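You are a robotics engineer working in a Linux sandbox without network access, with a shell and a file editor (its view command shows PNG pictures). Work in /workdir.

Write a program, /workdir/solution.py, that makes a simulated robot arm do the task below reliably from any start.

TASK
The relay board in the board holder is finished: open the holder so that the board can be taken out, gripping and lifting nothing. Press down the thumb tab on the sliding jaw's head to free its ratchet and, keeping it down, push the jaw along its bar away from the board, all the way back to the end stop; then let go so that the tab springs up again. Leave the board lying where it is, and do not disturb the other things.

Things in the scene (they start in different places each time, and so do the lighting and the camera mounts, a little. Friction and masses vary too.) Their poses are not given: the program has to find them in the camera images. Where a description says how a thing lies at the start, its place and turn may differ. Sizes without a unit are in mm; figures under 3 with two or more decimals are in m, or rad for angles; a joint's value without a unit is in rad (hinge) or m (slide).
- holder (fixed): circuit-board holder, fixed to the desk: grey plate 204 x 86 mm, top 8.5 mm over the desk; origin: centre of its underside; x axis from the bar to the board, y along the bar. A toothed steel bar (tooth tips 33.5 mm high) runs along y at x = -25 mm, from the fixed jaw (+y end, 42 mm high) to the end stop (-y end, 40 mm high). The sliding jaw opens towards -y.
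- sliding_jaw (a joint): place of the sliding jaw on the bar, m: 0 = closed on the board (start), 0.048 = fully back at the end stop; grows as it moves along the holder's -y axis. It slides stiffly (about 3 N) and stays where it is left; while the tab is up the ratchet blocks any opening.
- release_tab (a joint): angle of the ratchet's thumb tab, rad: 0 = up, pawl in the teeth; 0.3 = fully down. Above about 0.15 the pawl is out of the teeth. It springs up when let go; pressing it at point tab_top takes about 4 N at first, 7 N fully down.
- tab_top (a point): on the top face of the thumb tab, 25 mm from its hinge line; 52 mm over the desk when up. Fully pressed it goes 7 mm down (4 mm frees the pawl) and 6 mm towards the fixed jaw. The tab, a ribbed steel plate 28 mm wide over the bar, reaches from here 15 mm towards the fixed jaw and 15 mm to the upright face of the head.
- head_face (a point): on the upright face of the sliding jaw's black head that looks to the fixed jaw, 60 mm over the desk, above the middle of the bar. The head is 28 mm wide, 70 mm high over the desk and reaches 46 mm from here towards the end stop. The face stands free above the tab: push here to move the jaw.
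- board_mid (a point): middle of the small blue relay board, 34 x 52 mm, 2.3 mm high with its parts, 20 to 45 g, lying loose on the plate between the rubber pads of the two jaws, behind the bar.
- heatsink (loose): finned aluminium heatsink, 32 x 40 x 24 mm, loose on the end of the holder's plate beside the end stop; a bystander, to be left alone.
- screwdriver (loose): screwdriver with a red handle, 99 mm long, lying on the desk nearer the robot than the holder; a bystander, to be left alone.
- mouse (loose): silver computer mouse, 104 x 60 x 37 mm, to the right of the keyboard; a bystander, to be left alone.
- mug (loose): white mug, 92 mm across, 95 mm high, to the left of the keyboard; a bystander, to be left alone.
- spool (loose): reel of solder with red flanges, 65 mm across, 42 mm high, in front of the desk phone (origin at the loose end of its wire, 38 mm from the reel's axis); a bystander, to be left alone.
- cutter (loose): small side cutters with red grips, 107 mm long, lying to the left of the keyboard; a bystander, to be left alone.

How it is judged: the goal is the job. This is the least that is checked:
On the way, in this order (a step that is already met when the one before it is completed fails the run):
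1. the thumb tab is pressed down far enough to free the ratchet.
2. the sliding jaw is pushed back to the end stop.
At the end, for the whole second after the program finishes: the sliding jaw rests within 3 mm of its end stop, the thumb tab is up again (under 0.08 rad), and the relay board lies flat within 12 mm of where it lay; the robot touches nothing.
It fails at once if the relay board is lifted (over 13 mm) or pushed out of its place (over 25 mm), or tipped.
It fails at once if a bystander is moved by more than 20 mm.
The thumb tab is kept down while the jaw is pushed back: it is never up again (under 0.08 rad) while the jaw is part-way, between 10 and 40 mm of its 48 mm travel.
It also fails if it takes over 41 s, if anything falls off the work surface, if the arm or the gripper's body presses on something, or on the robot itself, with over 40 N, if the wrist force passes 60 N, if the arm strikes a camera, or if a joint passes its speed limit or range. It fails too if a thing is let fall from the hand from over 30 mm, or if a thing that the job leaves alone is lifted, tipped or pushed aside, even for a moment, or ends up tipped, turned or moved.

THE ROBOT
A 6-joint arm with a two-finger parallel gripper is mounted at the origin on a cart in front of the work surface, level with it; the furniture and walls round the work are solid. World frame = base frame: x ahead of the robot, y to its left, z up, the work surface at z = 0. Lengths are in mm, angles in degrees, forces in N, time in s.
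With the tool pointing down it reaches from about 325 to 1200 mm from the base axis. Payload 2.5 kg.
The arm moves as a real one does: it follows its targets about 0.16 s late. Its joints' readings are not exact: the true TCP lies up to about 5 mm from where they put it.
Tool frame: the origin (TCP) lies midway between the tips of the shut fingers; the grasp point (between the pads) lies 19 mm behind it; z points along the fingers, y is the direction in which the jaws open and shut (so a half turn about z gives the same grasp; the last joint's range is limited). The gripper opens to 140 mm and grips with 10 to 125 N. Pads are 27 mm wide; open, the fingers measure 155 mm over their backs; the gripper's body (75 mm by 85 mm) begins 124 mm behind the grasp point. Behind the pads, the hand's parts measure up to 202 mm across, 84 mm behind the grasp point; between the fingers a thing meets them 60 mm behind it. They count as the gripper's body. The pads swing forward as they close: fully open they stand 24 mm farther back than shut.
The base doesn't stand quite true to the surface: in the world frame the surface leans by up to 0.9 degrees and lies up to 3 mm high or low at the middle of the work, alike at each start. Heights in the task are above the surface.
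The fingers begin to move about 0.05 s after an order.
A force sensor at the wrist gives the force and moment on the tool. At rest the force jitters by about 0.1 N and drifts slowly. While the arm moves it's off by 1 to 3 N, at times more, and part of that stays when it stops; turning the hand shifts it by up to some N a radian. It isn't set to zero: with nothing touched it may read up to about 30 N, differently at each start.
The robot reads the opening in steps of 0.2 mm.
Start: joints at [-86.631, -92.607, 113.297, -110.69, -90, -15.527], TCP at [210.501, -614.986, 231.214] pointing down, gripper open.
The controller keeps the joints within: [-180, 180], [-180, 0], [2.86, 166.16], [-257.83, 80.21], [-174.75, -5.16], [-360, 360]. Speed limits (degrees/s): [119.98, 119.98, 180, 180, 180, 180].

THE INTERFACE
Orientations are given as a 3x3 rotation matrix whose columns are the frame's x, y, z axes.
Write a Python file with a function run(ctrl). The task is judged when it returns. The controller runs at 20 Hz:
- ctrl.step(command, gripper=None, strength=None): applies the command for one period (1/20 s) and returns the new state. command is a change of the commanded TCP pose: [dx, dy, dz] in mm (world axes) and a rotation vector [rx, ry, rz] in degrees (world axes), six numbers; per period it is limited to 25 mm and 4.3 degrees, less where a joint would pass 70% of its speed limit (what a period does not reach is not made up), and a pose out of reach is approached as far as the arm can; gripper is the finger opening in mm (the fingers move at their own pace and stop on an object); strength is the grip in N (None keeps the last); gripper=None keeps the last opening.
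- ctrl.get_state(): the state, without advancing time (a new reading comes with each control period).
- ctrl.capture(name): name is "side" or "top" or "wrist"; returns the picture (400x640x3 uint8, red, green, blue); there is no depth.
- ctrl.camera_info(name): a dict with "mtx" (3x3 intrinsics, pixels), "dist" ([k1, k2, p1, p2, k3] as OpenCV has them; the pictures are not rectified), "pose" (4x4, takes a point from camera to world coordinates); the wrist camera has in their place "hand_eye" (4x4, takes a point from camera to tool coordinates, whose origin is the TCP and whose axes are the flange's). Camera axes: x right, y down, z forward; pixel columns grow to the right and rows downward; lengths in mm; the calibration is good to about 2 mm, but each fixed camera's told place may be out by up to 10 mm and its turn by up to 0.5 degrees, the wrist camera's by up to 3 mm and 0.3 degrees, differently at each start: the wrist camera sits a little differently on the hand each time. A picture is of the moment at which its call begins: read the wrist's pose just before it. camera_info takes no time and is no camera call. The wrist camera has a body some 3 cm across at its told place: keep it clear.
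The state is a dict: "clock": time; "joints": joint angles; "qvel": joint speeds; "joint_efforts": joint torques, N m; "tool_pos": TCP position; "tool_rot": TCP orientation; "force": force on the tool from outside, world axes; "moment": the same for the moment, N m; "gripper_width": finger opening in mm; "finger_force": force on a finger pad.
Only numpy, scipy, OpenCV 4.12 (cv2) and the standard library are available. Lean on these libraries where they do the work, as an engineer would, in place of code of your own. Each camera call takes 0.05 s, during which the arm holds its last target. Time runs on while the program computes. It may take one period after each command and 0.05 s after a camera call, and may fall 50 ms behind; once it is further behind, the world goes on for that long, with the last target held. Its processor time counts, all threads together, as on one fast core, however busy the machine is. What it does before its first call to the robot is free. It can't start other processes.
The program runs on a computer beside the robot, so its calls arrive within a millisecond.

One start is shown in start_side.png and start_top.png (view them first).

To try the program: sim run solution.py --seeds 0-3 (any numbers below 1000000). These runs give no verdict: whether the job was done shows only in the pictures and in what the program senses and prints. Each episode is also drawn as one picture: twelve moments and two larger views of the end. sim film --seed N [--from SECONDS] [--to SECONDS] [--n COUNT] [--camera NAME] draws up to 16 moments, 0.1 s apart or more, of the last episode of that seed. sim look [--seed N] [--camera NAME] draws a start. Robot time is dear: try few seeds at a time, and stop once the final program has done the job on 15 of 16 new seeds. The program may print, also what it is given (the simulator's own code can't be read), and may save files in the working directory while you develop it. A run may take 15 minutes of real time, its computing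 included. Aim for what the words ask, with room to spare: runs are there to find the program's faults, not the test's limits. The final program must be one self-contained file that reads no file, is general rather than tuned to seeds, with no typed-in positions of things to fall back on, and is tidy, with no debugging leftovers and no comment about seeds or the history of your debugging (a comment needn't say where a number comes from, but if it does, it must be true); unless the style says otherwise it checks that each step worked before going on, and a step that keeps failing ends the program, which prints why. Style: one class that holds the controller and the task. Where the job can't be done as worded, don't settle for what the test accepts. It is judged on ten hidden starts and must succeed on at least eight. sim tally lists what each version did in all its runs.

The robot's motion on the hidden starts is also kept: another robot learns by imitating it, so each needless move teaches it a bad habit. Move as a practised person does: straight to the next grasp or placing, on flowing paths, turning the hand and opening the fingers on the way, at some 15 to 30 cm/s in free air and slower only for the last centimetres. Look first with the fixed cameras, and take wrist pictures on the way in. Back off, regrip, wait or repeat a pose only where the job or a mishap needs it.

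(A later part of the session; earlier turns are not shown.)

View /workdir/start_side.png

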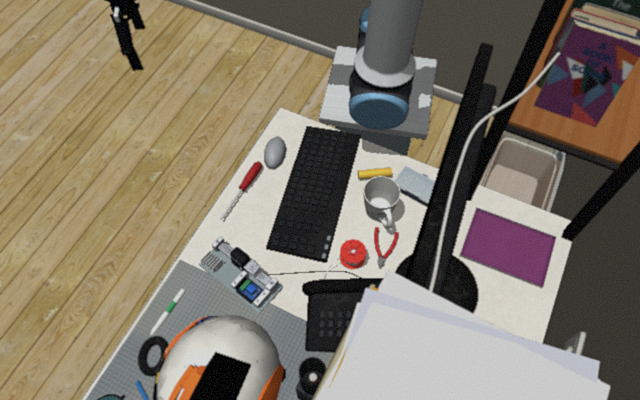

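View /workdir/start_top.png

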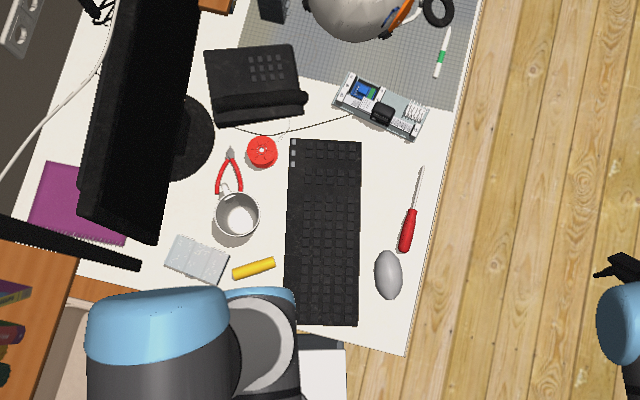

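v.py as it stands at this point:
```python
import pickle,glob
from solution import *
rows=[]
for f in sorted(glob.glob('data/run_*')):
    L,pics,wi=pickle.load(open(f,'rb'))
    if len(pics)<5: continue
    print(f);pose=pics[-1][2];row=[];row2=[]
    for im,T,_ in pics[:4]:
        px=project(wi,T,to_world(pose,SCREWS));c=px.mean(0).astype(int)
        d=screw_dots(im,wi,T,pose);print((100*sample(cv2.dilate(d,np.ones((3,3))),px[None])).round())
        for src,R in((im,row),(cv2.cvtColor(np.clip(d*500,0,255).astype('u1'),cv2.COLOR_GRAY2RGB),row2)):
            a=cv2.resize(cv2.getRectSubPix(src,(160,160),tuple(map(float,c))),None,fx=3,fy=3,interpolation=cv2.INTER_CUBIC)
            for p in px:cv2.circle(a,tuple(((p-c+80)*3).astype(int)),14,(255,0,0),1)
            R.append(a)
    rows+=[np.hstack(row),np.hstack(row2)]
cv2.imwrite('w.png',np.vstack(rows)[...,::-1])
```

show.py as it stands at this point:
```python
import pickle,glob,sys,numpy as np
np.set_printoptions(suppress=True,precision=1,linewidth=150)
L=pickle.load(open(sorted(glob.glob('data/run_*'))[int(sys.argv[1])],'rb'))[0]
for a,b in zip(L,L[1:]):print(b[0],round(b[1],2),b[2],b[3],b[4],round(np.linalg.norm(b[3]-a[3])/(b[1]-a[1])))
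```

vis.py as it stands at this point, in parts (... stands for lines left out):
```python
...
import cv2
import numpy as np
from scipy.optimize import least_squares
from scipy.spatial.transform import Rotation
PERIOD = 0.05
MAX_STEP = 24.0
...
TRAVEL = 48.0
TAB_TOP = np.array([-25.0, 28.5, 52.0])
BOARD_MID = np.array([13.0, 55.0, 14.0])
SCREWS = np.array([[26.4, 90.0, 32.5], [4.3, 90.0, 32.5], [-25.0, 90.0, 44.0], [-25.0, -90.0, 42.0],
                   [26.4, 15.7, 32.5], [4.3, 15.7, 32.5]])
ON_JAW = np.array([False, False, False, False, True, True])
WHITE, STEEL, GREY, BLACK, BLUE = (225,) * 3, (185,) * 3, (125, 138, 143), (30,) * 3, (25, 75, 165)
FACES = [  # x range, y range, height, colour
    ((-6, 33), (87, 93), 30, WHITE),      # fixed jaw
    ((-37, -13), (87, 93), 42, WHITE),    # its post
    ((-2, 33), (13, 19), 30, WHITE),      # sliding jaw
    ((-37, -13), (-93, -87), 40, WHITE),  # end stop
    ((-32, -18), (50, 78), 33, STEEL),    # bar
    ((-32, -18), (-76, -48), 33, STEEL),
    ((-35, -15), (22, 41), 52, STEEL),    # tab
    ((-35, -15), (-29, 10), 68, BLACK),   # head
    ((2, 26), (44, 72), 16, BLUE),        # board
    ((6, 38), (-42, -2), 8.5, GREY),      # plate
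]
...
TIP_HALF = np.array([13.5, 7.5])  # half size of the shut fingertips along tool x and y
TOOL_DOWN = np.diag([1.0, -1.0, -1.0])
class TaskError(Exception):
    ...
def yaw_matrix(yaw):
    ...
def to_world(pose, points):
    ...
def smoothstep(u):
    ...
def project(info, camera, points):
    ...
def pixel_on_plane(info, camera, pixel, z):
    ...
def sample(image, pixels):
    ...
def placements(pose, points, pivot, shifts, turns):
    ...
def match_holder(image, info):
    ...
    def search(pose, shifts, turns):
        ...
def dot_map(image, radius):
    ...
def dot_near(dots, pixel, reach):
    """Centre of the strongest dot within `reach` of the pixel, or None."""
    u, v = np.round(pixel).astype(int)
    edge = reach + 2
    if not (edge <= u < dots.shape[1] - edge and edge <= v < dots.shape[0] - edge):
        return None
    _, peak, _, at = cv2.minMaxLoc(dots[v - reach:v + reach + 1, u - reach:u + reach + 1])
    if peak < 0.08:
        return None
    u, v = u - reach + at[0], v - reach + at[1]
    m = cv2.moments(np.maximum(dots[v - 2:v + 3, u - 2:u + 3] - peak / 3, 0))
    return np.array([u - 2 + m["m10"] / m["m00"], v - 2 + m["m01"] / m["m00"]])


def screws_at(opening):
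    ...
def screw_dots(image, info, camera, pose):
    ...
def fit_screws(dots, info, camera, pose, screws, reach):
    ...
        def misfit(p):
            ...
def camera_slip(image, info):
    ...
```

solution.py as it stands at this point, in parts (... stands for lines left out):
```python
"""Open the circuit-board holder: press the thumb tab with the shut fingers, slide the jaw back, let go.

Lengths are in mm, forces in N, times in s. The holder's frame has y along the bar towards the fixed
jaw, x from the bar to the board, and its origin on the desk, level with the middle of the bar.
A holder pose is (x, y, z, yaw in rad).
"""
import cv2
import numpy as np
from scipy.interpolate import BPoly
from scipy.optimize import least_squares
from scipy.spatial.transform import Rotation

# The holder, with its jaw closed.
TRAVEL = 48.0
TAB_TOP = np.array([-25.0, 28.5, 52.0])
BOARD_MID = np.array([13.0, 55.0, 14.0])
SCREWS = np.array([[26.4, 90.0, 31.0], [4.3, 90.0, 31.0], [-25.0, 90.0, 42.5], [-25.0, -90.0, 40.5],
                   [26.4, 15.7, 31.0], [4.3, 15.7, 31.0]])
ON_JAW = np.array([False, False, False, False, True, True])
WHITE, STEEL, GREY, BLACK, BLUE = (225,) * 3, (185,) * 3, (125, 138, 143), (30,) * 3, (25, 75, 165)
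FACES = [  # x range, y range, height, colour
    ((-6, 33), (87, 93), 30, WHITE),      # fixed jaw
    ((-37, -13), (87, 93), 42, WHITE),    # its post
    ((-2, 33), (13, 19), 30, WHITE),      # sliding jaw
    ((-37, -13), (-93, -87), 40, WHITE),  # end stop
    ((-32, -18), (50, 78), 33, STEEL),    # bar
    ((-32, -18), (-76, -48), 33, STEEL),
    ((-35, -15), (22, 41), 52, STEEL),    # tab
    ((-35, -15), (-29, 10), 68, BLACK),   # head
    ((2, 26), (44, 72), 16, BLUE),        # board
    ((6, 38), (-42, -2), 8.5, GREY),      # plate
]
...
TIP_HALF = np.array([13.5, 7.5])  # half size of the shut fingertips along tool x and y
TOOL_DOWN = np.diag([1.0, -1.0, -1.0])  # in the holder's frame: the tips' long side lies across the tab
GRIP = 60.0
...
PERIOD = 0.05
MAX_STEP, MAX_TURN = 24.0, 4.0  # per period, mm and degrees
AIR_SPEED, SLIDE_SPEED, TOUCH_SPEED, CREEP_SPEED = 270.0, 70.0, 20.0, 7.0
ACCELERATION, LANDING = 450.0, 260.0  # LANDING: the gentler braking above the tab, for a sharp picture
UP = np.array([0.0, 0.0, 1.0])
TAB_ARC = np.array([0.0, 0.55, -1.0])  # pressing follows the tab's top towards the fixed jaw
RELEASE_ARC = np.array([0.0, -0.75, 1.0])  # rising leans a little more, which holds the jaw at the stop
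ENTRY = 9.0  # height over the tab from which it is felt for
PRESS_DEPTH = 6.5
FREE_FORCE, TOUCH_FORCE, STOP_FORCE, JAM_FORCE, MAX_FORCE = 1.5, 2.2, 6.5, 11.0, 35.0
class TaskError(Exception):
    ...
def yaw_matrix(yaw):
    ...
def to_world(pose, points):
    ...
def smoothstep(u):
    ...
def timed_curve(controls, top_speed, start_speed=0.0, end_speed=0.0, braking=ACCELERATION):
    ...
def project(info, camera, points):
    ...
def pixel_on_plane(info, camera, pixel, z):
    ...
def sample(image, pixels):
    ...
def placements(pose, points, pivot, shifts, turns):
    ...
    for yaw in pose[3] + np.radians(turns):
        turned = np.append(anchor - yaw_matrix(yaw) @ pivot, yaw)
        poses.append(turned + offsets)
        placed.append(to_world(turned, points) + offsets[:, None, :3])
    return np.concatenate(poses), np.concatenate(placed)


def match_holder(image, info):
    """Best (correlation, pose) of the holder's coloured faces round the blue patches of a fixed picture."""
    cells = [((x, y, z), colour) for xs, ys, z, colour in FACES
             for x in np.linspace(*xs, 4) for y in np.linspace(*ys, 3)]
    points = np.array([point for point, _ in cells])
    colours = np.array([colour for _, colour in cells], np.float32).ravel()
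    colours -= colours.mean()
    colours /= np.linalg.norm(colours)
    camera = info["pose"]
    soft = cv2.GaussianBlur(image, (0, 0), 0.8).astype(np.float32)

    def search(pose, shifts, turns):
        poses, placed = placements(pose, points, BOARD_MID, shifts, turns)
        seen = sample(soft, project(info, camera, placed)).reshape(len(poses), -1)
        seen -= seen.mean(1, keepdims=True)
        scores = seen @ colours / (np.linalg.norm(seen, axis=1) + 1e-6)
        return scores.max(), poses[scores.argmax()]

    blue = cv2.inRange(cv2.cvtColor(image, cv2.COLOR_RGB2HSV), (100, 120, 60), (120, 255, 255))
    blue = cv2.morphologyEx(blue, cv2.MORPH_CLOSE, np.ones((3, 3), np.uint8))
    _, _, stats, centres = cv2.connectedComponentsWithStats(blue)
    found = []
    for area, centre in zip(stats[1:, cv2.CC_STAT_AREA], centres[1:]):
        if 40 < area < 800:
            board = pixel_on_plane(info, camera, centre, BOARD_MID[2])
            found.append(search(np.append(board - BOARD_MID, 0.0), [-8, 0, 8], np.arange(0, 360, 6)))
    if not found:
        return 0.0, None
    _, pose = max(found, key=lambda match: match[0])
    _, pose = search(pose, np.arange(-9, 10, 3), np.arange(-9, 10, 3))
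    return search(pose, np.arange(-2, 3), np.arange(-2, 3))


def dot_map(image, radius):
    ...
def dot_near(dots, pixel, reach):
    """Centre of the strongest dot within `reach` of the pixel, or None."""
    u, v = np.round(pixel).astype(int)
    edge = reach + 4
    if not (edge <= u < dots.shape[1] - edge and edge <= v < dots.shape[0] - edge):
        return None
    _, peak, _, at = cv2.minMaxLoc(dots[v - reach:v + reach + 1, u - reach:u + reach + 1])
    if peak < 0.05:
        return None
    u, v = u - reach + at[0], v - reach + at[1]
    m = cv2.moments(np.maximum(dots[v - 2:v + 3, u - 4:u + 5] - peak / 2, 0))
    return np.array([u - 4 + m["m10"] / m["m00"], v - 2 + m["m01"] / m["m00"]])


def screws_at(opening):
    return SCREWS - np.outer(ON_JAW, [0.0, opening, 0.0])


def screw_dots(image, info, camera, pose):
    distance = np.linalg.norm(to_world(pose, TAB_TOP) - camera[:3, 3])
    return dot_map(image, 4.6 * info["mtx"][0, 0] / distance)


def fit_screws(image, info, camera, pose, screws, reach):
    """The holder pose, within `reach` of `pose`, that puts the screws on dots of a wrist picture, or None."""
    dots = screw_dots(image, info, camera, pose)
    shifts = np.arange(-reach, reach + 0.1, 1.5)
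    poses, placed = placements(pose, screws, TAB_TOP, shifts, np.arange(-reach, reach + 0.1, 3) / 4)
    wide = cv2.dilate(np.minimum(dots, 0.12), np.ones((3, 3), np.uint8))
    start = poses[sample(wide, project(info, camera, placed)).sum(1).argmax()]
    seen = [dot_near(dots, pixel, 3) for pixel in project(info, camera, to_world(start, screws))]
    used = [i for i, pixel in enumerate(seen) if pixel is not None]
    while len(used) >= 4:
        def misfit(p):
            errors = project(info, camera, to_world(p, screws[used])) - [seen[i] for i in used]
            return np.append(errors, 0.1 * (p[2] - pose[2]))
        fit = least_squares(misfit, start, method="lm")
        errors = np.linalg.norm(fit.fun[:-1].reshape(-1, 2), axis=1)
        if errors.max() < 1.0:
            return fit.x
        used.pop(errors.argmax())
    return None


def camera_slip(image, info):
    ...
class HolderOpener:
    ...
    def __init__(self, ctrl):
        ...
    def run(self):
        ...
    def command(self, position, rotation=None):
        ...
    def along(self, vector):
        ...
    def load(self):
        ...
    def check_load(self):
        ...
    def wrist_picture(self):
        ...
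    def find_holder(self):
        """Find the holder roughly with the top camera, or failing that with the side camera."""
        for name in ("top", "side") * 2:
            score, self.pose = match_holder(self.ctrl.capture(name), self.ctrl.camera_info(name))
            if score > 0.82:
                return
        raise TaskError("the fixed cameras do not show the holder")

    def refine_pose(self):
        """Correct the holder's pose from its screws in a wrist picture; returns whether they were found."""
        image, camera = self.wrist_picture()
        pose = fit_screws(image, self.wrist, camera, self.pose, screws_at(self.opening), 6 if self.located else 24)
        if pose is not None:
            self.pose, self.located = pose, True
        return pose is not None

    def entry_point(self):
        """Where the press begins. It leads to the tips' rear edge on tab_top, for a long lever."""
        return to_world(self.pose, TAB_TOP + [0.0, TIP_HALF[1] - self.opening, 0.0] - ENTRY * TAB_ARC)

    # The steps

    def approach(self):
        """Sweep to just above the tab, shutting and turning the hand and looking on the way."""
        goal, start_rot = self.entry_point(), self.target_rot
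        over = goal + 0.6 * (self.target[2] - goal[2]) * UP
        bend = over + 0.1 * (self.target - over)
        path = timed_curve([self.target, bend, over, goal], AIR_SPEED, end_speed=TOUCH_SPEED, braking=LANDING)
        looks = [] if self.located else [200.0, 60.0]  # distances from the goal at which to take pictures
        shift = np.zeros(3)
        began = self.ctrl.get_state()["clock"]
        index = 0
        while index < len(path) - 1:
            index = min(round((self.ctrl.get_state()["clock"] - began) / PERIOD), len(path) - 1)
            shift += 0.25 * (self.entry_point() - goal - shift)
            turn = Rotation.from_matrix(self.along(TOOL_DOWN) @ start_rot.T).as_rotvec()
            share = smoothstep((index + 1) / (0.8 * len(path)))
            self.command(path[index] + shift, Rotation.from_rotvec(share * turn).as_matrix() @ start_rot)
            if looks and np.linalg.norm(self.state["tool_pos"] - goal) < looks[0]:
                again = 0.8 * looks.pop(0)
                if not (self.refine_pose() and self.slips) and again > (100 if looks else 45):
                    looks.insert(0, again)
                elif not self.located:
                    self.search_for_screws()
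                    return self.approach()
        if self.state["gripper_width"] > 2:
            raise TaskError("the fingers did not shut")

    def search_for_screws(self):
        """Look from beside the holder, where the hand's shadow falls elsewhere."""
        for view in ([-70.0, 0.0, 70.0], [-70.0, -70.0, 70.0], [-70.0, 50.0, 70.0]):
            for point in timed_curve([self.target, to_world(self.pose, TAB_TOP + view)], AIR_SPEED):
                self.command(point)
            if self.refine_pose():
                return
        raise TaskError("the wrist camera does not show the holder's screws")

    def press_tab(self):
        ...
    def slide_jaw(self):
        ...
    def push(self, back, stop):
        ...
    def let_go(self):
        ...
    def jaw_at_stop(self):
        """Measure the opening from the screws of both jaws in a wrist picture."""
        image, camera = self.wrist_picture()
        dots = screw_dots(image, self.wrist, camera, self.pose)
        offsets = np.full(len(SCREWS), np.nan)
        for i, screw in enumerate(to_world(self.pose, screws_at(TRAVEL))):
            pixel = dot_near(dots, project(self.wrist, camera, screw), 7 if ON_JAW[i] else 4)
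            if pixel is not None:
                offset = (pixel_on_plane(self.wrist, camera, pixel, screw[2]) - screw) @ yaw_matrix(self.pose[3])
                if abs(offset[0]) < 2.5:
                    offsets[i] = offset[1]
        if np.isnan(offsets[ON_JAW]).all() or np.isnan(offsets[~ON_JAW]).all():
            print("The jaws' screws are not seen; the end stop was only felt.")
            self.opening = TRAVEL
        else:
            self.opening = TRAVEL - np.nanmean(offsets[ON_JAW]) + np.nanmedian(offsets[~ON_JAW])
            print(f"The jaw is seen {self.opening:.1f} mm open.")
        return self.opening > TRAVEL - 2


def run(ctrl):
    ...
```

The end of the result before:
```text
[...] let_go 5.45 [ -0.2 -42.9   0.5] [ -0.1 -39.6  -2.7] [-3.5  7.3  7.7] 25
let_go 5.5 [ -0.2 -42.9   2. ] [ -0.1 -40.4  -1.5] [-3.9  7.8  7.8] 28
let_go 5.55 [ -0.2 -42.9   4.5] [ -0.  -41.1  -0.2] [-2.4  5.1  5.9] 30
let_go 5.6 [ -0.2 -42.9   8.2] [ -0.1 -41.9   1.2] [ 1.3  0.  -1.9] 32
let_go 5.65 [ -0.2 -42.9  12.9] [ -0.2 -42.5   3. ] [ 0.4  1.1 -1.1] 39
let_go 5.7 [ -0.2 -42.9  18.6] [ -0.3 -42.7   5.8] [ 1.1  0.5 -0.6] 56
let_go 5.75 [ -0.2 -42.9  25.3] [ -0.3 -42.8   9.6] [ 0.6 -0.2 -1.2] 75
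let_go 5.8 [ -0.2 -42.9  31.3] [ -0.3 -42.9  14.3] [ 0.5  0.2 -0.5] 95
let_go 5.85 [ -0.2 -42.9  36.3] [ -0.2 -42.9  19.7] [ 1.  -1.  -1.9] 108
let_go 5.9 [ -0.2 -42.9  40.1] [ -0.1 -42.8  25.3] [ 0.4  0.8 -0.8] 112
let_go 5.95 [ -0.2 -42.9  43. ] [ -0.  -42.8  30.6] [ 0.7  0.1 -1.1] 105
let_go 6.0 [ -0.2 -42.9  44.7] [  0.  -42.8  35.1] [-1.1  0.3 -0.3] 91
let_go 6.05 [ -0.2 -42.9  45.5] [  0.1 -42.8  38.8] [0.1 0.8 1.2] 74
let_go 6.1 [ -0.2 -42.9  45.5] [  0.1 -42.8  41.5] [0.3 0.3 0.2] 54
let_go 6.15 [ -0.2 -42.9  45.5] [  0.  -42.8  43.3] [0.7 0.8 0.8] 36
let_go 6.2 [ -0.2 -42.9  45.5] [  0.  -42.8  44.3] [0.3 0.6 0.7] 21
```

```bash
cd /workdir; cat > v.py <<'E'
import pickle,glob,sys
from solution import *
np.set_printoptions(suppress=True,precision=1,linewidth=150)
rows=[]
for f in sorted(glob.glob('data/run_*'))[-2:]:
    L,pics,wi=pickle.load(open(f,'rb'))
    pose=pics[-1][2];row=[];row2=[]
    for k in (0,-2,-1):
        im,T,p0=pics[k]
        px=project(wi,T,to_world(pose,screws_at(48*(k==-1))));c=(px.max(0)+px.min(0)).astype(int)//2
        d=screw_dots(im,wi,T,pose);print((100*sample(cv2.dilate(d,np.ones((3,3))),px[None])).round(),[None if (q:=dot_near(d,p,3)) is None else (q-p).round(1).tolist() for p in px],p0-pose)
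        for src,R in((im,row),(cv2.cvtColor(np.clip(d*800,0,255).astype('u1'),cv2.COLOR_GRAY2RGB),row2)):
            a=cv2.resize(cv2.getRectSubPix(src,(220,110),tuple(map(float,c))),None,fx=3,fy=3,interpolation=cv2.INTER_CUBIC)
            for p in px:cv2.circle(a,tuple(((p-c+(110,55))*3).astype(int)),14,(255,0,0),1)
            R.append(a)
    rows+=[np.hstack(row),np.hstack(row2)]
cv2.imwrite('w.png',np.vstack(rows)[...,::-1])
E
python3 v.py
```

View /workdir/w.png

```text
[[34. 31. 24. 20. 21. 24.]] [[-0.5, 0.5], [-0.9, 0.7], [-1.2, 0.6], [-1.8, 0.4], [-1.1, 0.7], [-0.5, 0.6]] [-12.4   3.2   0.3  -0. ]
[[38. 40. 57. 42. 35. 34.]] [[0.5, -0.2], [0.4, 0.1], [-0.9, 0.2], [0.1, -0.2], [-0.1, 0.0], [-0.1, 0.1]] [ 1.3  2.1 -1.8 -0. ]
[[47. 49. 59. 57. 51. 44.]] [[1.0, -0.3], [0.9, 0.4], [-0.8, 0.8], [1.6, 0.5], [1.1, 0.1], [1.1, 0.1]] [0. 0. 0. 0.]
[[16. 15. 19.  0. 12. 13.]] [[-1.4, 1.1], [-1.5, 1.0], [-1.5, 0.9], [3.5, 2.9], [-1.4, 1.0], [-1.4, 1.1]] [-0.9  7.6 -4.2 -0. ]
[[39. 37. 52. 41. 33. 33.]] [[-0.1, 0.1], [0.1, 0.0], [-0.2, -0.2], [-0.0, -0.1], [0.1, 0.1], [0.1, 0.1]] [ 1.1  1.7 -0.2 -0. ]
[[37. 40. 57. 51. 33. 41.]] [[-0.0, 0.2], [0.2, 0.3], [-0.1, 0.5], [1.6, 0.5], [1.8, 0.4], [1.4, 0.5]] [0. 0. 0. 0.]
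```

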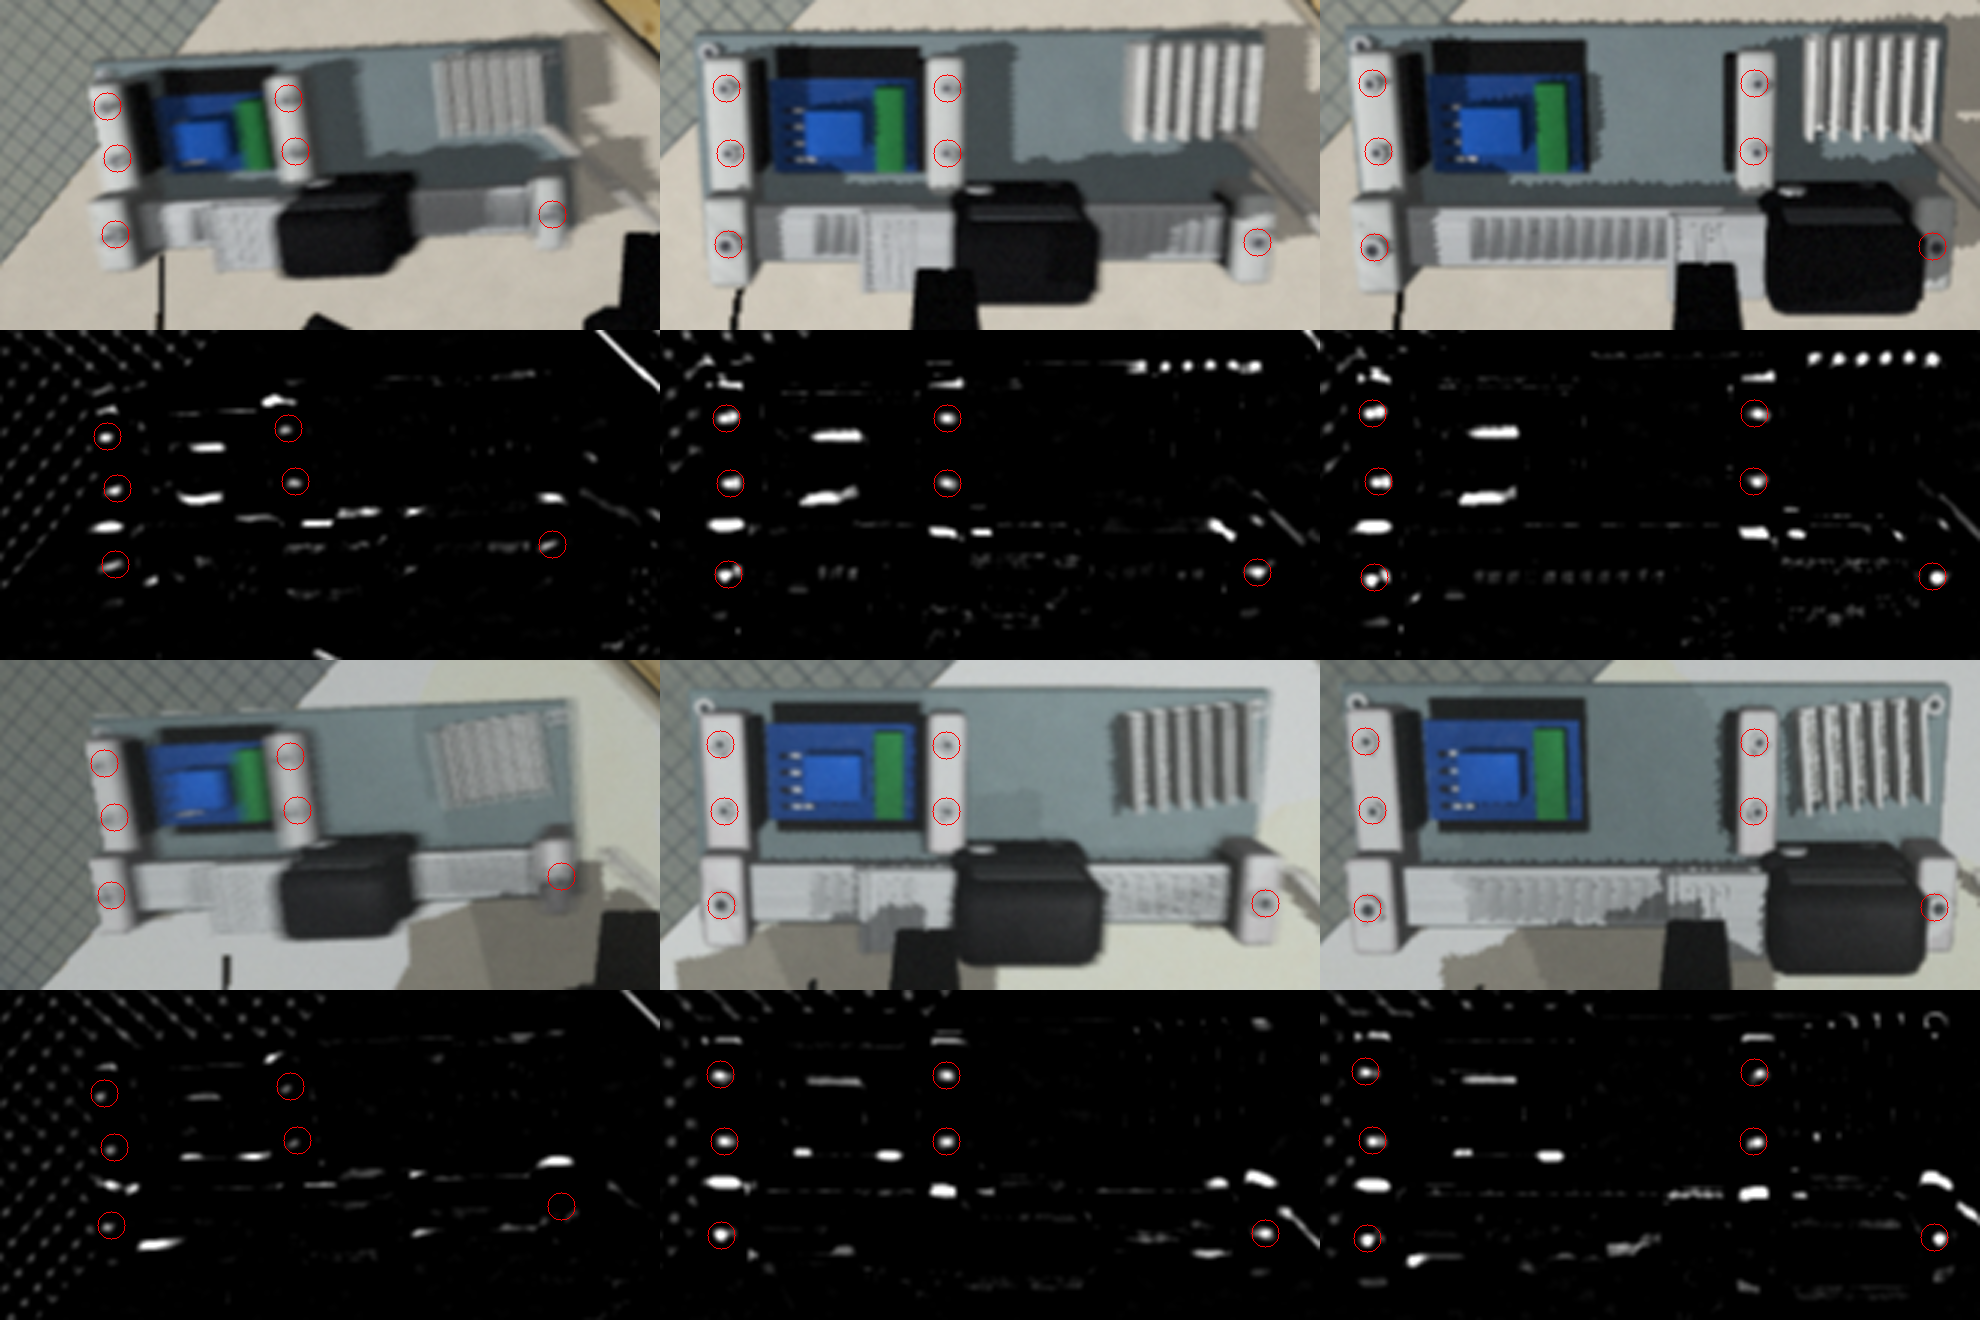

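```bash
cd /workdir; python3 - <<'E'
s=open('solution.py').read()
def r(a,b):
    global s
    assert s.count(a)==1,a
    s=s.replace(a,b)
a=s.index('def match_holder');b=s.index('    blue = cv2.inRange')
s=s[:a]+'''def match_faces(image, info, camera, pose, shifts, turns):
    """The best (correlation, pose) of the closed holder's coloured faces among placements near `pose`."""
    points = np.array([(x, y, z) for xs, ys, z, _ in FACES
                       for x in np.linspace(*xs, 4) for y in np.linspace(*ys, 3)])
    colours = np.repeat([face[3] for face in FACES], 4 * 3, axis=0).astype(np.float32).ravel()
    colours -= colours.mean()
    poses, placed = placements(pose, points, BOARD_MID, shifts, turns)
    seen = sample(image, project(info, camera, placed)).reshape(len(poses), -1).astype(np.float32)
    seen -= seen.mean(1, keepdims=True)
    scores = seen @ colours / (np.linalg.norm(seen, axis=1) * np.linalg.norm(colours) + 1e-6)
    return scores.max(), poses[scores.argmax()]


def match_holder(image, info):
    """The best (correlation, pose) of the holder round any board-sized blue patch of a fixed camera's picture."""
    camera = info["pose"]
    search = partial(match_faces, cv2.GaussianBlur(image, (0, 0), 0.8), info, camera)
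'''+s[b:]
r('import cv2\n','from functools import partial\n\nimport cv2\n')
r('def fit_screws(image, info, camera, pose, screws, reach):','def fit_screws(image, info, camera, pose, screws):')
r('The holder pose, within `reach` of `pose`, that','The holder pose, within some mm of `pose`, that')
r('''    shifts = np.arange(-reach, reach + 0.1, 1.5)
    poses, placed = placements(pose, screws, TAB_TOP, shifts, np.arange(-reach, reach + 0.1, 3) / 4)
''','''    poses, placed = placements(pose, screws, TAB_TOP, np.arange(-5, 6), np.arange(-2, 2.1, 0.5))
''')
r('''        pose = fit_screws(image, self.wrist, camera, self.pose, screws_at(self.opening), 6 if self.located else 24)
''','''        pose = self.pose
        if not self.located:
            soft = cv2.GaussianBlur(image, (0, 0), 2.0)
            _, pose = match_faces(soft, self.wrist, camera, pose, np.arange(-27, 28, 3), [-2, 0, 2])
        pose = fit_screws(image, self.wrist, camera, pose, SCREWS)
''')
r('''dots[v - 2:v + 3, u - 4:u + 5] - peak / 2, 0))
    return np.array([u - 4 +''','''dots[v - 2:v + 3, u - 2:u + 3] - 0.7 * peak, 0))
    return np.array([u - 2 +''')
r('edge = reach + 4','edge = reach + 2')
r('def fit_screws(image, info, camera, pose, screws):','def fit_screws(image, info, camera, pose):')
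r('pose, SCREWS)\n        if pose','pose)\n        if pose')
r('placements(pose, screws, TAB_TOP','placements(pose, SCREWS, TAB_TOP')
r('to_world(start, screws)','to_world(start, SCREWS)')
r('to_world(p, screws[used])','to_world(p, SCREWS[used])')
r('''def screws_at(opening):
    return SCREWS - np.outer(ON_JAW, [0.0, opening, 0.0])


''','')
a=s.index('        offsets = np.full(len(SCREWS)');b=s.index('            print(f"The jaw is seen')
s=s[:a]+'''        screws = SCREWS - np.outer(ON_JAW, [0.0, TRAVEL, 0.0])
        fixed, moved = [], []  # (y, how far along y from there the screw is seen)
        for screw, world, on_jaw in zip(screws, to_world(self.pose, screws), ON_JAW):
            pixel = dot_near(dots, project(self.wrist, camera, world), 6 if on_jaw else 4)
            if pixel is not None:
                offset = (pixel_on_plane(self.wrist, camera, pixel, world[2]) - world) @ yaw_matrix(self.pose[3])
                if abs(offset[0]) < 2.5:
                    (moved if on_jaw else fixed).append((screw[1], offset[1]))
        if not (fixed and moved):
            print("The jaws' screws are not seen; the end stop was only felt.")
            self.opening = TRAVEL
        else:
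            y, short = np.mean(moved, axis=0)
            self.opening = TRAVEL - short + np.interp(y, *np.transpose(sorted(fixed)))
'''+s[b:]
open('solution.py','w').write(s)
E
cat > t.py <<'E'
import pickle,glob,time
from solution import *
np.set_printoptions(suppress=True,precision=1,linewidth=150)
rng=np.random.default_rng(0)
for f in sorted(glob.glob('data/run_*')):
    L,pics,wi=pickle.load(open(f,'rb'));pose=pics[-1][2];print(f[-10:],np.degrees(pose[3]).round())
    for im,T,_ in pics[:-1]:
        E=[];M=[];t=time.process_time()
        for k in range(15):
            p=pose+np.r_[rng.uniform(-20,20,2),0,rng.uniform(-.03,.03)];p[2]=0
            sc,p=match_faces(cv2.GaussianBlur(im,(0,0),2.),wi,T,p,np.arange(-27,28,3),[-2,0,2]);M.append((p-pose)*[1,1,1,57])
            q=fit_screws(im,wi,T,p)
            if q is not None:E.append((to_world(q,TAB_TOP)-to_world(pose,TAB_TOP))@yaw_matrix(pose[3])+[0,0,pose[2]-4.5])
        print('  ',round(sc,2),np.abs(M).max(0),len(E),*((np.median(E,0),np.abs(E).max(0)) if E else ()),round((time.process_time()-t)/15,3))
    o=HolderOpener.__new__(HolderOpener);o.pose=pose;o.wrist=wi;o.wrist_picture=lambda:pics[-1][:2];o.jaw_at_stop()
for f in sorted(glob.glob('data/start_*')):
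    d=pickle.load(open(f,'rb'));print([round(float(match_holder(d[n],d[n+'_info'])[0]),2) for n in('top','side')],end='')
E
python3 t.py
```

```text
666411.pkl 306.0
   0.89 [1.7 1.4 1.6 0.8] 15 [ 0.  -0.1 -2.4] [0.  0.1 2.4] 0.028
   0.9 [2.3 1.2 1.6 1.1] 15 [ 0.  -0.1 -1.9] [0.  0.1 1.9] 0.027
The jaw is seen 48.1 mm open.
748404.pkl 322.0
   0.8 [1.8 1.2 5.6 1.6] 15 [-0.1  0.4 -0.2] [0.1 0.5 0.5] 0.029
   0.75 [2.6 1.4 5.6 1.2] 15 [0.  0.1 0.8] [0.  0.1 0.8] 0.028
The jaw is seen 48.3 mm open.
748791.pkl 314.0
   0.88 [2.1 1.3 2.7 2.2] 15 [-0.2  0.6 -2.4] [0.3 0.7 2.7] 0.026
   0.78 [2.3 1.8 2.7 3.1] 15 [-0.   0.2 -2.1] [0.  0.2 2.1] 0.026
The jaw is seen 48.3 mm open.
749006.pkl 309.0
   0.81 [2.5 2.  6.1 1.1] 15 [-0.1  0.3  1.6] [0.1 0.4 1.6] 0.025
   0.88 [1.1 1.5 6.1 1.3] 15 [0.  0.2 1.4] [0.  0.2 1.4] 0.028
The jaw is seen 48.6 mm open.
753930.pkl 301.0
   0.86 [2.1 1.5 3.4 1.5] 15 [-0.6  1.8 -6.4] [0.6 1.8 6.4] 0.028
   0.87 [2.  1.5 3.4 1.6] 15 [-0.6  1.4 -5.6] [0.6 1.4 5.6] 0.026
   0.89 [2.5 1.5 3.4 1.3] 15 [-0.7  1.4 -6.9] [0.7 1.4 6.9] 0.027
   0.89 [2.3 1.9 3.4 1.2] 15 [-0.6  1.2 -7.9] [0.6 1.2 7.9] 0.03
   0.92 [1.4 1.4 3.4 1.5] 15 [-0.1 -0.1 -1.2] [0.1 1.  4.9] 0.029
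The jaw is seen 48.3 mm open.
758471.pkl 355.0
   0.63 [2.5 2.2 5.1 3.7] 15 [0.6 0.5 0.4] [0.6 0.5 0.8] 0.026
   0.55 [3.3 1.7 5.1 1.3] 15 [ 0.3 -0.   0.4] [0.3 0.  0.4] 0.032
The jaw is seen 48.2 mm open.
767204.pkl 302.0
   0.84 [4. 3. 6. 2.] 15 [-0.7  2.   0. ] [0.7 2.  0. ] 0.029
   0.91 [3.3 2.6 6.  1.2] 15 [-0.6  2.3 -1.1] [0.6 2.3 1.1] 0.027
   0.95 [2.6 3.7 6.  1.2] 15 [-0.   1.5  0.5] [0.  1.5 0.5] 0.025
   0.95 [2.8 3.  6.  1.1] 15 [-0.3  2.2 -2.2] [0.3 2.2 2.2] 0.029
   0.95 [1.6 1.3 6.  1.1] 15 [-0.2 -0.1  1.3] [0.2 0.1 1.4] 0.028
The jaw is seen 48.5 mm open.
882276.pkl 301.0
   0.86 [2.5 2.  0.3 1.4] 15 [-1.1  2.2 -6.6] [1.1 2.2 6.6] 0.025
   0.88 [2.8 2.2 0.3 1.5] 15 [ 0.2  0.3 -3.4] [0.2 0.3 3.7] 0.027
The jaw is seen 48.3 mm open.
897234.pkl 302.0
   0.84 [3.8 3.8 4.2 1.6] 15 [-4.7  8.2 -8.7] [4.7 8.2 8.7] 0.029
   0.91 [3.2 3.6 4.2 1.2] 15 [-0.7  1.7  0.1] [0.7 1.7 0.1] 0.026
   0.9 [1.9 1.8 4.2 1.1] 15 [ 0.   0.  -0.4] [0.  0.  0.5] 0.032
The jaw is seen 48.4 mm open.
[0.96, 0.96][0.94, 0.95][0.92, 0.9][0.95, 0.95][0.91, 0.92][0.94, 0.89][0.89, 0.95][0.92, 0.92][0.94, 0.95][0.94, 0.95]
```

```bash
cd /workdir; python3 - <<'E'
s=open('solution.py').read()
def r(a,b):
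    global s
    assert s.count(a)==1,a
    s=s.replace(a,b)
a=s.index('    def refine_pose');b=s.index('    def entry_point')
s=s[:a]+'''    def look_at_faces(self):
        """Correct the holder's pose to a few mm from a wrist picture, which may be blurred."""
        image, camera = self.wrist_picture()
        search = partial(match_faces, cv2.GaussianBlur(image, (0, 0), 2.0), self.wrist, camera)
        _, pose = search(self.pose, np.arange(-27, 28, 3), [-2, 0, 2])
        _, self.pose = search(pose, np.arange(-2, 3), [-1, 0, 1])

    def look_at_screws(self):
        """Settle the holder's pose from its screws in a sharp wrist picture, if they are found."""
        image, camera = self.wrist_picture()
        pose = fit_screws(image, self.wrist, camera, self.pose)
        if pose is not None:
            self.pose, self.located = pose, True

'''+s[b:]
r('''        looks = [] if self.located else [200.0, 60.0]  # distances from the goal at which to take pictures
''','''        looks = [(190.0, self.look_at_faces), (62.0, self.look_at_screws), (48.0, self.look_at_screws)]
''')
a=s.index('            if looks and np.linalg');b=s.index('        if self.state["gripper_width"]')
s=s[:a]+'''            if not self.located and np.linalg.norm(self.state["tool_pos"] - self.entry_point()) < looks[0][0]:
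                looks.pop(0)[1]()
                if not (looks or self.located):
                    break
        if not self.located:
            self.search_for_screws()
            self.approach()
'''+s[b:]
r('''            if self.refine_pose():
                return''','''            self.look_at_faces()
            self.look_at_screws()
            if self.located:
                return''')
r('''            for point in timed_curve([self.target, to_world(self.pose, TAB_TOP + view)], AIR_SPEED):''','''            goal = to_world(self.pose, TAB_TOP + view)
            for point in timed_curve([self.target, np.append(self.target[:2], goal[2]), goal], AIR_SPEED):''')
r('np.arange(-5, 6), np.arange(-2, 2.1, 0.5)','np.arange(-6, 7), np.arange(-3, 3.1, 0.5)')
r('0.1 * (p[2] - pose[2])','0.05 * (p[2] - pose[2])')
open('solution.py','w').write(s)
d=open('dbg_tail.py').read()
a=d.index('    def refine_pose');b=d.index('def run')
d=d[:a]+''.join('''    def %s(self):
        p=self.pose; super().%s(); print(' %s',round(self.state['clock'],2),self.located,(to_world(self.pose,TAB_TOP)-to_world(p,TAB_TOP)).round(1),np.degrees(self.pose[3]-p[3]).round(1),len(self.slips))
'''%(n,n,n) for n in('look_at_faces','look_at_screws'))+d[b:]
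open('dbg_tail.py','w').write(d)
E
cat solution.py dbg_tail.py > dbg.py; sim run dbg.py --seeds 20-23
# forced mishaps: screws hidden on the way in, and a press too shallow to free the pawl
cat dbg.py > mis.py; cat >> mis.py <<'E'
PRESS_DEPTH=3.4
_f=fit_screws;_n=[0]
def fit_screws(*a):
    _n[0]+=1
    return None if _n[0]<3 else _f(*a)
E
sim run mis.py --seeds 3; python3 show.py -1 | grep -v '^approach' | cut -c1-100
```

```text
seed 20: ran (7.55 s)
  peaks (forces smoothed over 0.04 s; joint_speed as a share of its limit): {'wrist_N': 12.73, 'joint_speed': 0.22}
  printed:
     look_at_faces 2.05 False [1. 8. 0.] 0.0 1
     look_at_screws 2.65 True [-0.4  0.1  5.8] 0.5 1
    The jaw is seen 48.2 mm open.
    The holder is open.
     yaw 310 z 5.8 contact -1.1 slips [1. 1. 0.] slideF [-3.6  3.5  6. ] max [1.9 8.6 8.7] end [  0.1 -37.7  -7.2] travel 48.3
seed 21: ran (7.7 s)
  peaks (forces smoothed over 0.04 s; joint_speed as a share of its limit): {'wrist_N': 12.82, 'joint_speed': 0.21}
  printed:
     look_at_faces 2.25 False [-11. -10.   0.] 0.0 1
     look_at_screws 2.85 True [-0.3 -0.9  4.8] -0.1 1
    The jaw is seen 48.5 mm open.
    The holder is open.
     yaw 306 z 4.8 contact 0.0 slips [0.1 1.  0. ] slideF [-3.   3.2  6.6] max [1.9 8.8 9.4] end [  0.1 -38.   -6. ] travel 48.3
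seed 22: ran (7.45 s)
  peaks (forces smoothed over 0.04 s; joint_speed as a share of its limit): {'wrist_N': 15.14, 'joint_speed': 0.21}
  printed:
     look_at_faces 2.1 False [2.3 1.2 0. ] 1.0 1
     look_at_screws 2.7 True [-0.4 -0.4  3.5] -0.4 1
    The jaw is seen 48.4 mm open.
    The holder is open.
     yaw 345 z 3.5 contact 1.2 slips [1.1 0.5 0. ] slideF [-4.1  3.6  6.4] max [ 3.7 10.8 10.4] end [ -0.1 -38.5  -5.2] travel 48.1
seed 23: ran (7.6 s)
  peaks (forces smoothed over 0.04 s; joint_speed as a share of its limit): {'wrist_N': 11.79, 'joint_speed': 0.21}
  printed:
     look_at_faces 2.1 False [0.7 6.2 0. ] 1.0 1
     look_at_screws 2.7 True [-1.  -1.   6.2] 0.2 1
    The jaw is seen 48.4 mm open.
    The holder is open.
     yaw 306 z 6.2 contact -1.1 slips [2.5 0.7 0. ] slideF [-2.8  3.4  6. ] max [2.4 8.5 8.4] end [  0.2 -37.6  -7.2] travel 48.3
seed 20 drawn, picture: /workdir/pics/film_26_20.png
seed 21 drawn, picture: /workdir/pics/film_26_21.png
seed 22 drawn, picture: /workdir/pics/film_26_22.png
seed 23 drawn, picture: /workdir/pics/film_26_23.png
4 run
seed 3: ran (9.65 s)
  peaks (forces smoothed over 0.04 s; joint_speed as a share of its limit): {'wrist_N': 21.03, 'joint_speed': 0.22}
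  printed:
     look_at_faces 2.1 False [0.8 3.7 0. ] 3.0 1
     look_at_screws 2.7 False [0. 0. 0.] 0.0 1
     look_at_screws 2.8 False [0. 0. 0.] 0.0 1
     look_at_faces 3.75 False [-1.8  0.3  0. ] -3.0 1
     look_at_screws 3.75 True [0.5 0.2 4.8] -0.1 1
    The jaw is seen 48.6 mm open.
    The holder is open.
     yaw 344 z 4.8 contact -0.5 slips [0.9 1.6 0. ] slideF [-1.9  2.7  5.6] max [ 2.4 14.8 15.2] end [  0.2 -39.2  -4.4] travel 48.2
seed 3 drawn, picture: /workdir/pics/film_27_3.png
1 run
search_for_screws 2.9 [ 0.6  1.3 27.4] [-0.6 -0.8 35.3] [-0.9 -0.  -2.8] 117
search_for_screws 2.95 [ 0.6  1.3 29.2] [-0.3  0.2 31.5] [-0.6 -0.4 -2.1] 79
search_for_screws 3.0 [ 0.3  1.3 32. ] [-0.1  0.8 29.8] [-0.3 -0.1 -1.6] 37
search_for_screws 3.05 [-0.5  1.2 35.8] [-0.   1.  29.7] [-0.1 -0.4 -1.3] 6
search_for_screws 3.1 [-2.1  1.1 40.4] [-0.1  1.2 31.1] [-1.1 -0.6 -1.4] 28
search_for_screws 3.15 [-5.   0.9 45.5] [-0.6  1.1 33.7] [-0.6 -0.  -1. ] 52
search_for_screws 3.2 [-9.7  0.5 50.7] [-1.8  1.1 37.2] [ 0.3 -0.5 -1.1] 74
search_for_screws 3.25 [-16.2   0.1  55.3] [-3.9  0.9 41.5] [ 1.2 -0.8 -1.2] 95
search_for_screws 3.3 [-24.4  -0.6  59.1] [-7.3  0.6 46.1] [ 1.4 -0.3 -0.5] 115
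search_for_screws 3.35 [-33.1  -1.2  61.7] [-12.3   0.2  50.6] [ 0.6 -1.  -1. ] 134
search_for_screws 3.4 [-41.   -1.8  63.3] [-18.6  -0.3  54.7] [-0.4 -0.9 -0.2] 151
search_for_screws 3.45 [-48.   -2.3  64.2] [-25.8  -0.9  58.1] [-1.5 -0.1  0.1] 158
search_for_screws 3.5 [-54.   -2.7  64.7] [-33.2  -1.4  60.6] [-0.9 -1.1  0.5] 157
search_for_screws 3.55 [-58.9  -3.1  65. ] [-40.3  -1.9  62.4] [-2.1  1.2  0.4] 147
search_for_screws 3.6 [-62.9  -3.4  65.1] [-46.8  -2.3  63.5] [-1.4 -0.2  0.7] 133
search_for_screws 3.65 [-65.8  -3.6  65.2] [-52.6  -2.7  64.3] [-0.1 -0.6  0.5] 116
search_for_screws 3.7 [-67.6  -3.8  65.2] [-57.4  -3.1  64.7] [-0.3  0.1 -0.2] 97
search_for_screws 3.75 [-68.5  -3.8  65.2] [-61.1  -3.4  65. ] [-1.1 -0.   0.3] 76
press_tab 4.95 [0.  3.1 8. ] [-0.4  2.5 12.9] [-1.3 -0.3 -0.9] 49
press_tab 5.0 [0.  3.7 7. ] [-0.2  2.7 11. ] [-0.4 -0.5 -0.8] 38
press_tab 5.05 [0.  4.2 6. ] [-0.1  2.9  9.6] [ 0.1 -0.5 -0.7] 30
press_tab 5.1 [0.  4.8 5. ] [-0.1  3.3  8.3] [ 0.  -0.9 -0.3] 27
press_tab 5.15 [0.  5.3 4. ] [-0.1  3.8  7.1] [ 0.  -0.1 -0.1] 25
press_tab 5.2 [0.  5.9 3. ] [-0.   4.3  6.1] [-0.5 -0.3 -0.4] 23
press_tab 5.25 [0.  6.4 2. ] [-0.   4.8  5. ] [ 0.1 -0.6 -0.1] 23
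press_tab 5.3 [0. 7. 1.] [-0.   5.3  4. ] [-0.   0.  -0.7] 23
press_tab 5.35 [0.  7.5 0. ] [-0.   5.9  3. ] [0.1 0.  0. ] 23
press_tab 5.4 [ 0.   8.1 -1. ] [-0.   6.4  2. ] [-0.2  0.   0.1] 23
press_tab 5.45 [ 0.   8.6 -2. ] [-0.  7.  1.] [ 0.2 -0.2  0.2] 23
press_tab 5.5 [ 0.   9.2 -3. ] [-0.   7.5 -0. ] [-0.2 -0.5 -0.4] 23
press_tab 5.55 [ 0.   9.7 -4. ] [ 0.1  8.  -0.9] [-0.9 -0.3  2.8] 21
push 5.6 [ 0.  9. -4.] [ 0.1  8.5 -1.8] [-1.7  0.7  3.9] 21
push 5.65 [ 0.   7.3 -4. ] [ 0.1  8.9 -2.6] [-1.5  2.2  5. ] 17
push 5.7 [ 0.   4.6 -4. ] [ 0.1  8.7 -3.1] [-2.2  3.5  5.7] 11
push 5.75 [ 0.   1.2 -4. ] [ 0.1  8.  -3.4] [-3.  12.3 11.2] 15
slide_jaw 5.8 [ 0.   9.  -4.7] [ 0.3  6.8 -3.4] [-3.  14.8 14.3] 23
slide_jaw 5.85 [ 0.   9.  -4.7] [ 0.5  6.7 -3.5] [-4.5 14.4 15.2] 4
slide_jaw 5.9 [ 0.   9.  -4.7] [ 0.4  7.4 -3.8] [-2.6 -1.   3.9] 14
slide_jaw 5.95 [ 0.   9.  -4.7] [ 0.3  7.6 -4. ] [-0.6 -1.5  3.4] 7
slide_jaw 6.0 [ 0.   9.  -4.7] [ 0.3  8.  -4.2] [-0.8 -2.4  2.8] 8
slide_jaw 6.05 [ 0.   9.  -4.7] [ 0.3  8.3 -4.3] [-0.6 -2.4  3.3] 6
push 6.1 [ 0.   8.3 -4.7] [ 0.3  8.5 -4.3] [-0.3 -1.9  3.2] 4
push 6.15 [ 0.   6.6 -4.7] [ 0.3  8.4 -4.3] [-0.5 -1.5  3.3] 2
push 6.2 [ 0.   4.  -4.7] [ 0.3  8.  -4.3] [-0.7  1.5  5.2] 7
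push 6.25 [ 0.   0.7 -4.7] [ 0.4  7.1 -4.3] [-1.4  3.8  6.3] 17
push 6.3 [ 0.  -2.6 -4.7] [ 0.3  5.4 -4.3] [-1.3  3.4  6.2] 35
push 6.35 [ 0.  -5.9 -4.7] [ 0.4  3.  -4.3] [-1.7  4.1  5.3] 48
push 6.4 [ 0.  -9.2 -4.7] [ 0.3  0.2 -4.3] [-1.1  4.2  4.9] 56
push 6.45 [  0.  -12.5  -4.7] [ 0.3 -2.8 -4.3] [-1.1  2.7  5.8] 60
push 6.5 [  0.  -15.8  -4.7] [ 0.3 -6.  -4.3] [-1.9  2.7  6.3] 63
push 6.55 [  0.  -19.1  -4.7] [ 0.3 -9.2 -4.3] [-2.2  3.1  5.8] 64
push 6.6 [  0.  -22.4  -4.7] [  0.3 -12.4  -4.4] [-1.4  3.1  7.4] 65
push 6.65 [  0.  -25.7  -4.7] [  0.3 -15.7  -4.4] [-1.9  4.1  5.4] 65
push 6.7 [  0.  -29.   -4.7] [  0.3 -19.   -4.4] [-2.5  3.8  5.6] 66
push 6.75 [  0.  -32.3  -4.7] [  0.3 -22.3  -4.4] [-1.5  3.8  6.5] 66
push 6.8 [  0.  -35.1  -4.7] [  0.3 -25.6  -4.4] [-1.9  3.   5.2] 66
push 6.85 [  0.  -36.9  -4.7] [  0.2 -28.8  -4.4] [-2.6  2.6  5.2] 64
push 6.9 [  0.  -37.8  -4.7] [  0.2 -31.7  -4.4] [-2.1  2.6  5.2] 58
push 6.95 [  0.  -38.1  -4.7] [  0.2 -34.   -4.4] [-2.5  2.5  5.4] 47
push 7.0 [  0.  -38.5  -4.7] [  0.2 -35.6  -4.4] [-1.8  2.2  5.8] 33
push 7.05 [  0.  -38.8  -4.7] [  0.2 -36.8  -4.4] [-1.9  2.2  5.9] 23
push 7.1 [  0.  -39.2  -4.7] [  0.2 -37.6  -4.4] [-1.9  2.5  5.7] 16
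push 7.15 [  0.  -39.5  -4.7] [  0.2 -38.2  -4.4] [-1.7  2.4  5.2] 12
push 7.2 [  0.  -39.9  -4.7] [  0.2 -38.6  -4.4] [-2.1  2.3  5.6] 9
push 7.25 [  0.  -40.2  -4.7] [  0.2 -39.   -4.4] [-2.   4.5  6.7] 8
push 7.3 [  0.  -40.6  -4.7] [  0.2 -39.2  -4.4] [-2.5  6.8  7.9] 4
let_go 7.35 [  0.  -39.7  -4. ] [  0.2 -39.4  -4.4] [-2.9  8.7  9.1] 3
let_go 7.4 [  0.  -40.2  -3.3] [  0.2 -39.4  -4.3] [-2.8  8.4  8.5] 3
let_go 7.45 [  0.  -40.7  -2.7] [  0.2 -39.5  -4. ] [-2.8  7.3  8. ] 6
let_go 7.5 [  0.  -41.3  -2. ] [  0.2 -39.7  -3.5] [-2.4  6.7  7.7] 10
let_go 7.55 [  0.  -41.8  -1.3] [  0.1 -40.   -2.9] [-2.6  6.5  7.3] 13
let_go 7.6 [  0.  -41.8   0.2] [  0.1 -40.4  -2.3] [-2.8  6.3  7.8] 15
let_go 7.65 [  0.  -41.8   2.8] [  0.1 -40.8  -1.5] [-2.5  4.7  6.4] 18
let_go 7.7 [  0.  -41.8   6.4] [  0.1 -41.2  -0.3] [-1.3  0.2  2.5] 26
let_go 7.75 [  0.  -41.8  11.1] [ -0.  -41.5   1.5] [-0.7 -0.3 -1.1] 37
let_go 7.8 [  0.  -41.8  16.9] [ -0.1 -41.6   4.2] [-0.5 -1.9 -0.5] 54
let_go 7.85 [  0.  -41.8  23.5] [ -0.2 -41.7   7.9] [-0.4 -1.9 -0.6] 74
let_go 7.9 [  0.  -41.8  29.5] [ -0.2 -41.7  12.6] [-1.1 -1.1  0.9] 94
let_go 7.95 [  0.  -41.8  34.5] [ -0.1 -41.7  18. ] [-0.8  0.1  0.6] 108
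let_go 8.0 [  0.  -41.8  38.4] [  0.  -41.8  23.6] [-1.1 -0.6  0. ] 112
let_go 8.05 [  0.  -41.8  41.2] [  0.1 -41.8  28.8] [ 0.2 -0.6  0.4] 104
let_go 8.1 [  0.  -41.8  43. ] [  0.2 -41.8  33.4] [-0.1 -0.2  0.5] 91
let_go 8.15 [  0.  -41.8  43.7] [  0.2 -41.8  37. ] [-0.3 -0.4  0.5] 74
let_go 8.2 [  0.  -41.8  43.7] [  0.2 -41.9  39.8] [-1.  -1.1 -0.1] 55
let_go 8.25 [  0.  -41.8  43.7] [  0.2 -41.9  41.5] [-0.9  0.  -0. ] 36
let_go 8.3 [  0.  -41.8  43.7] [  0.2 -41.8  42.6] [-0.7 -0.1  0.5] 21
```

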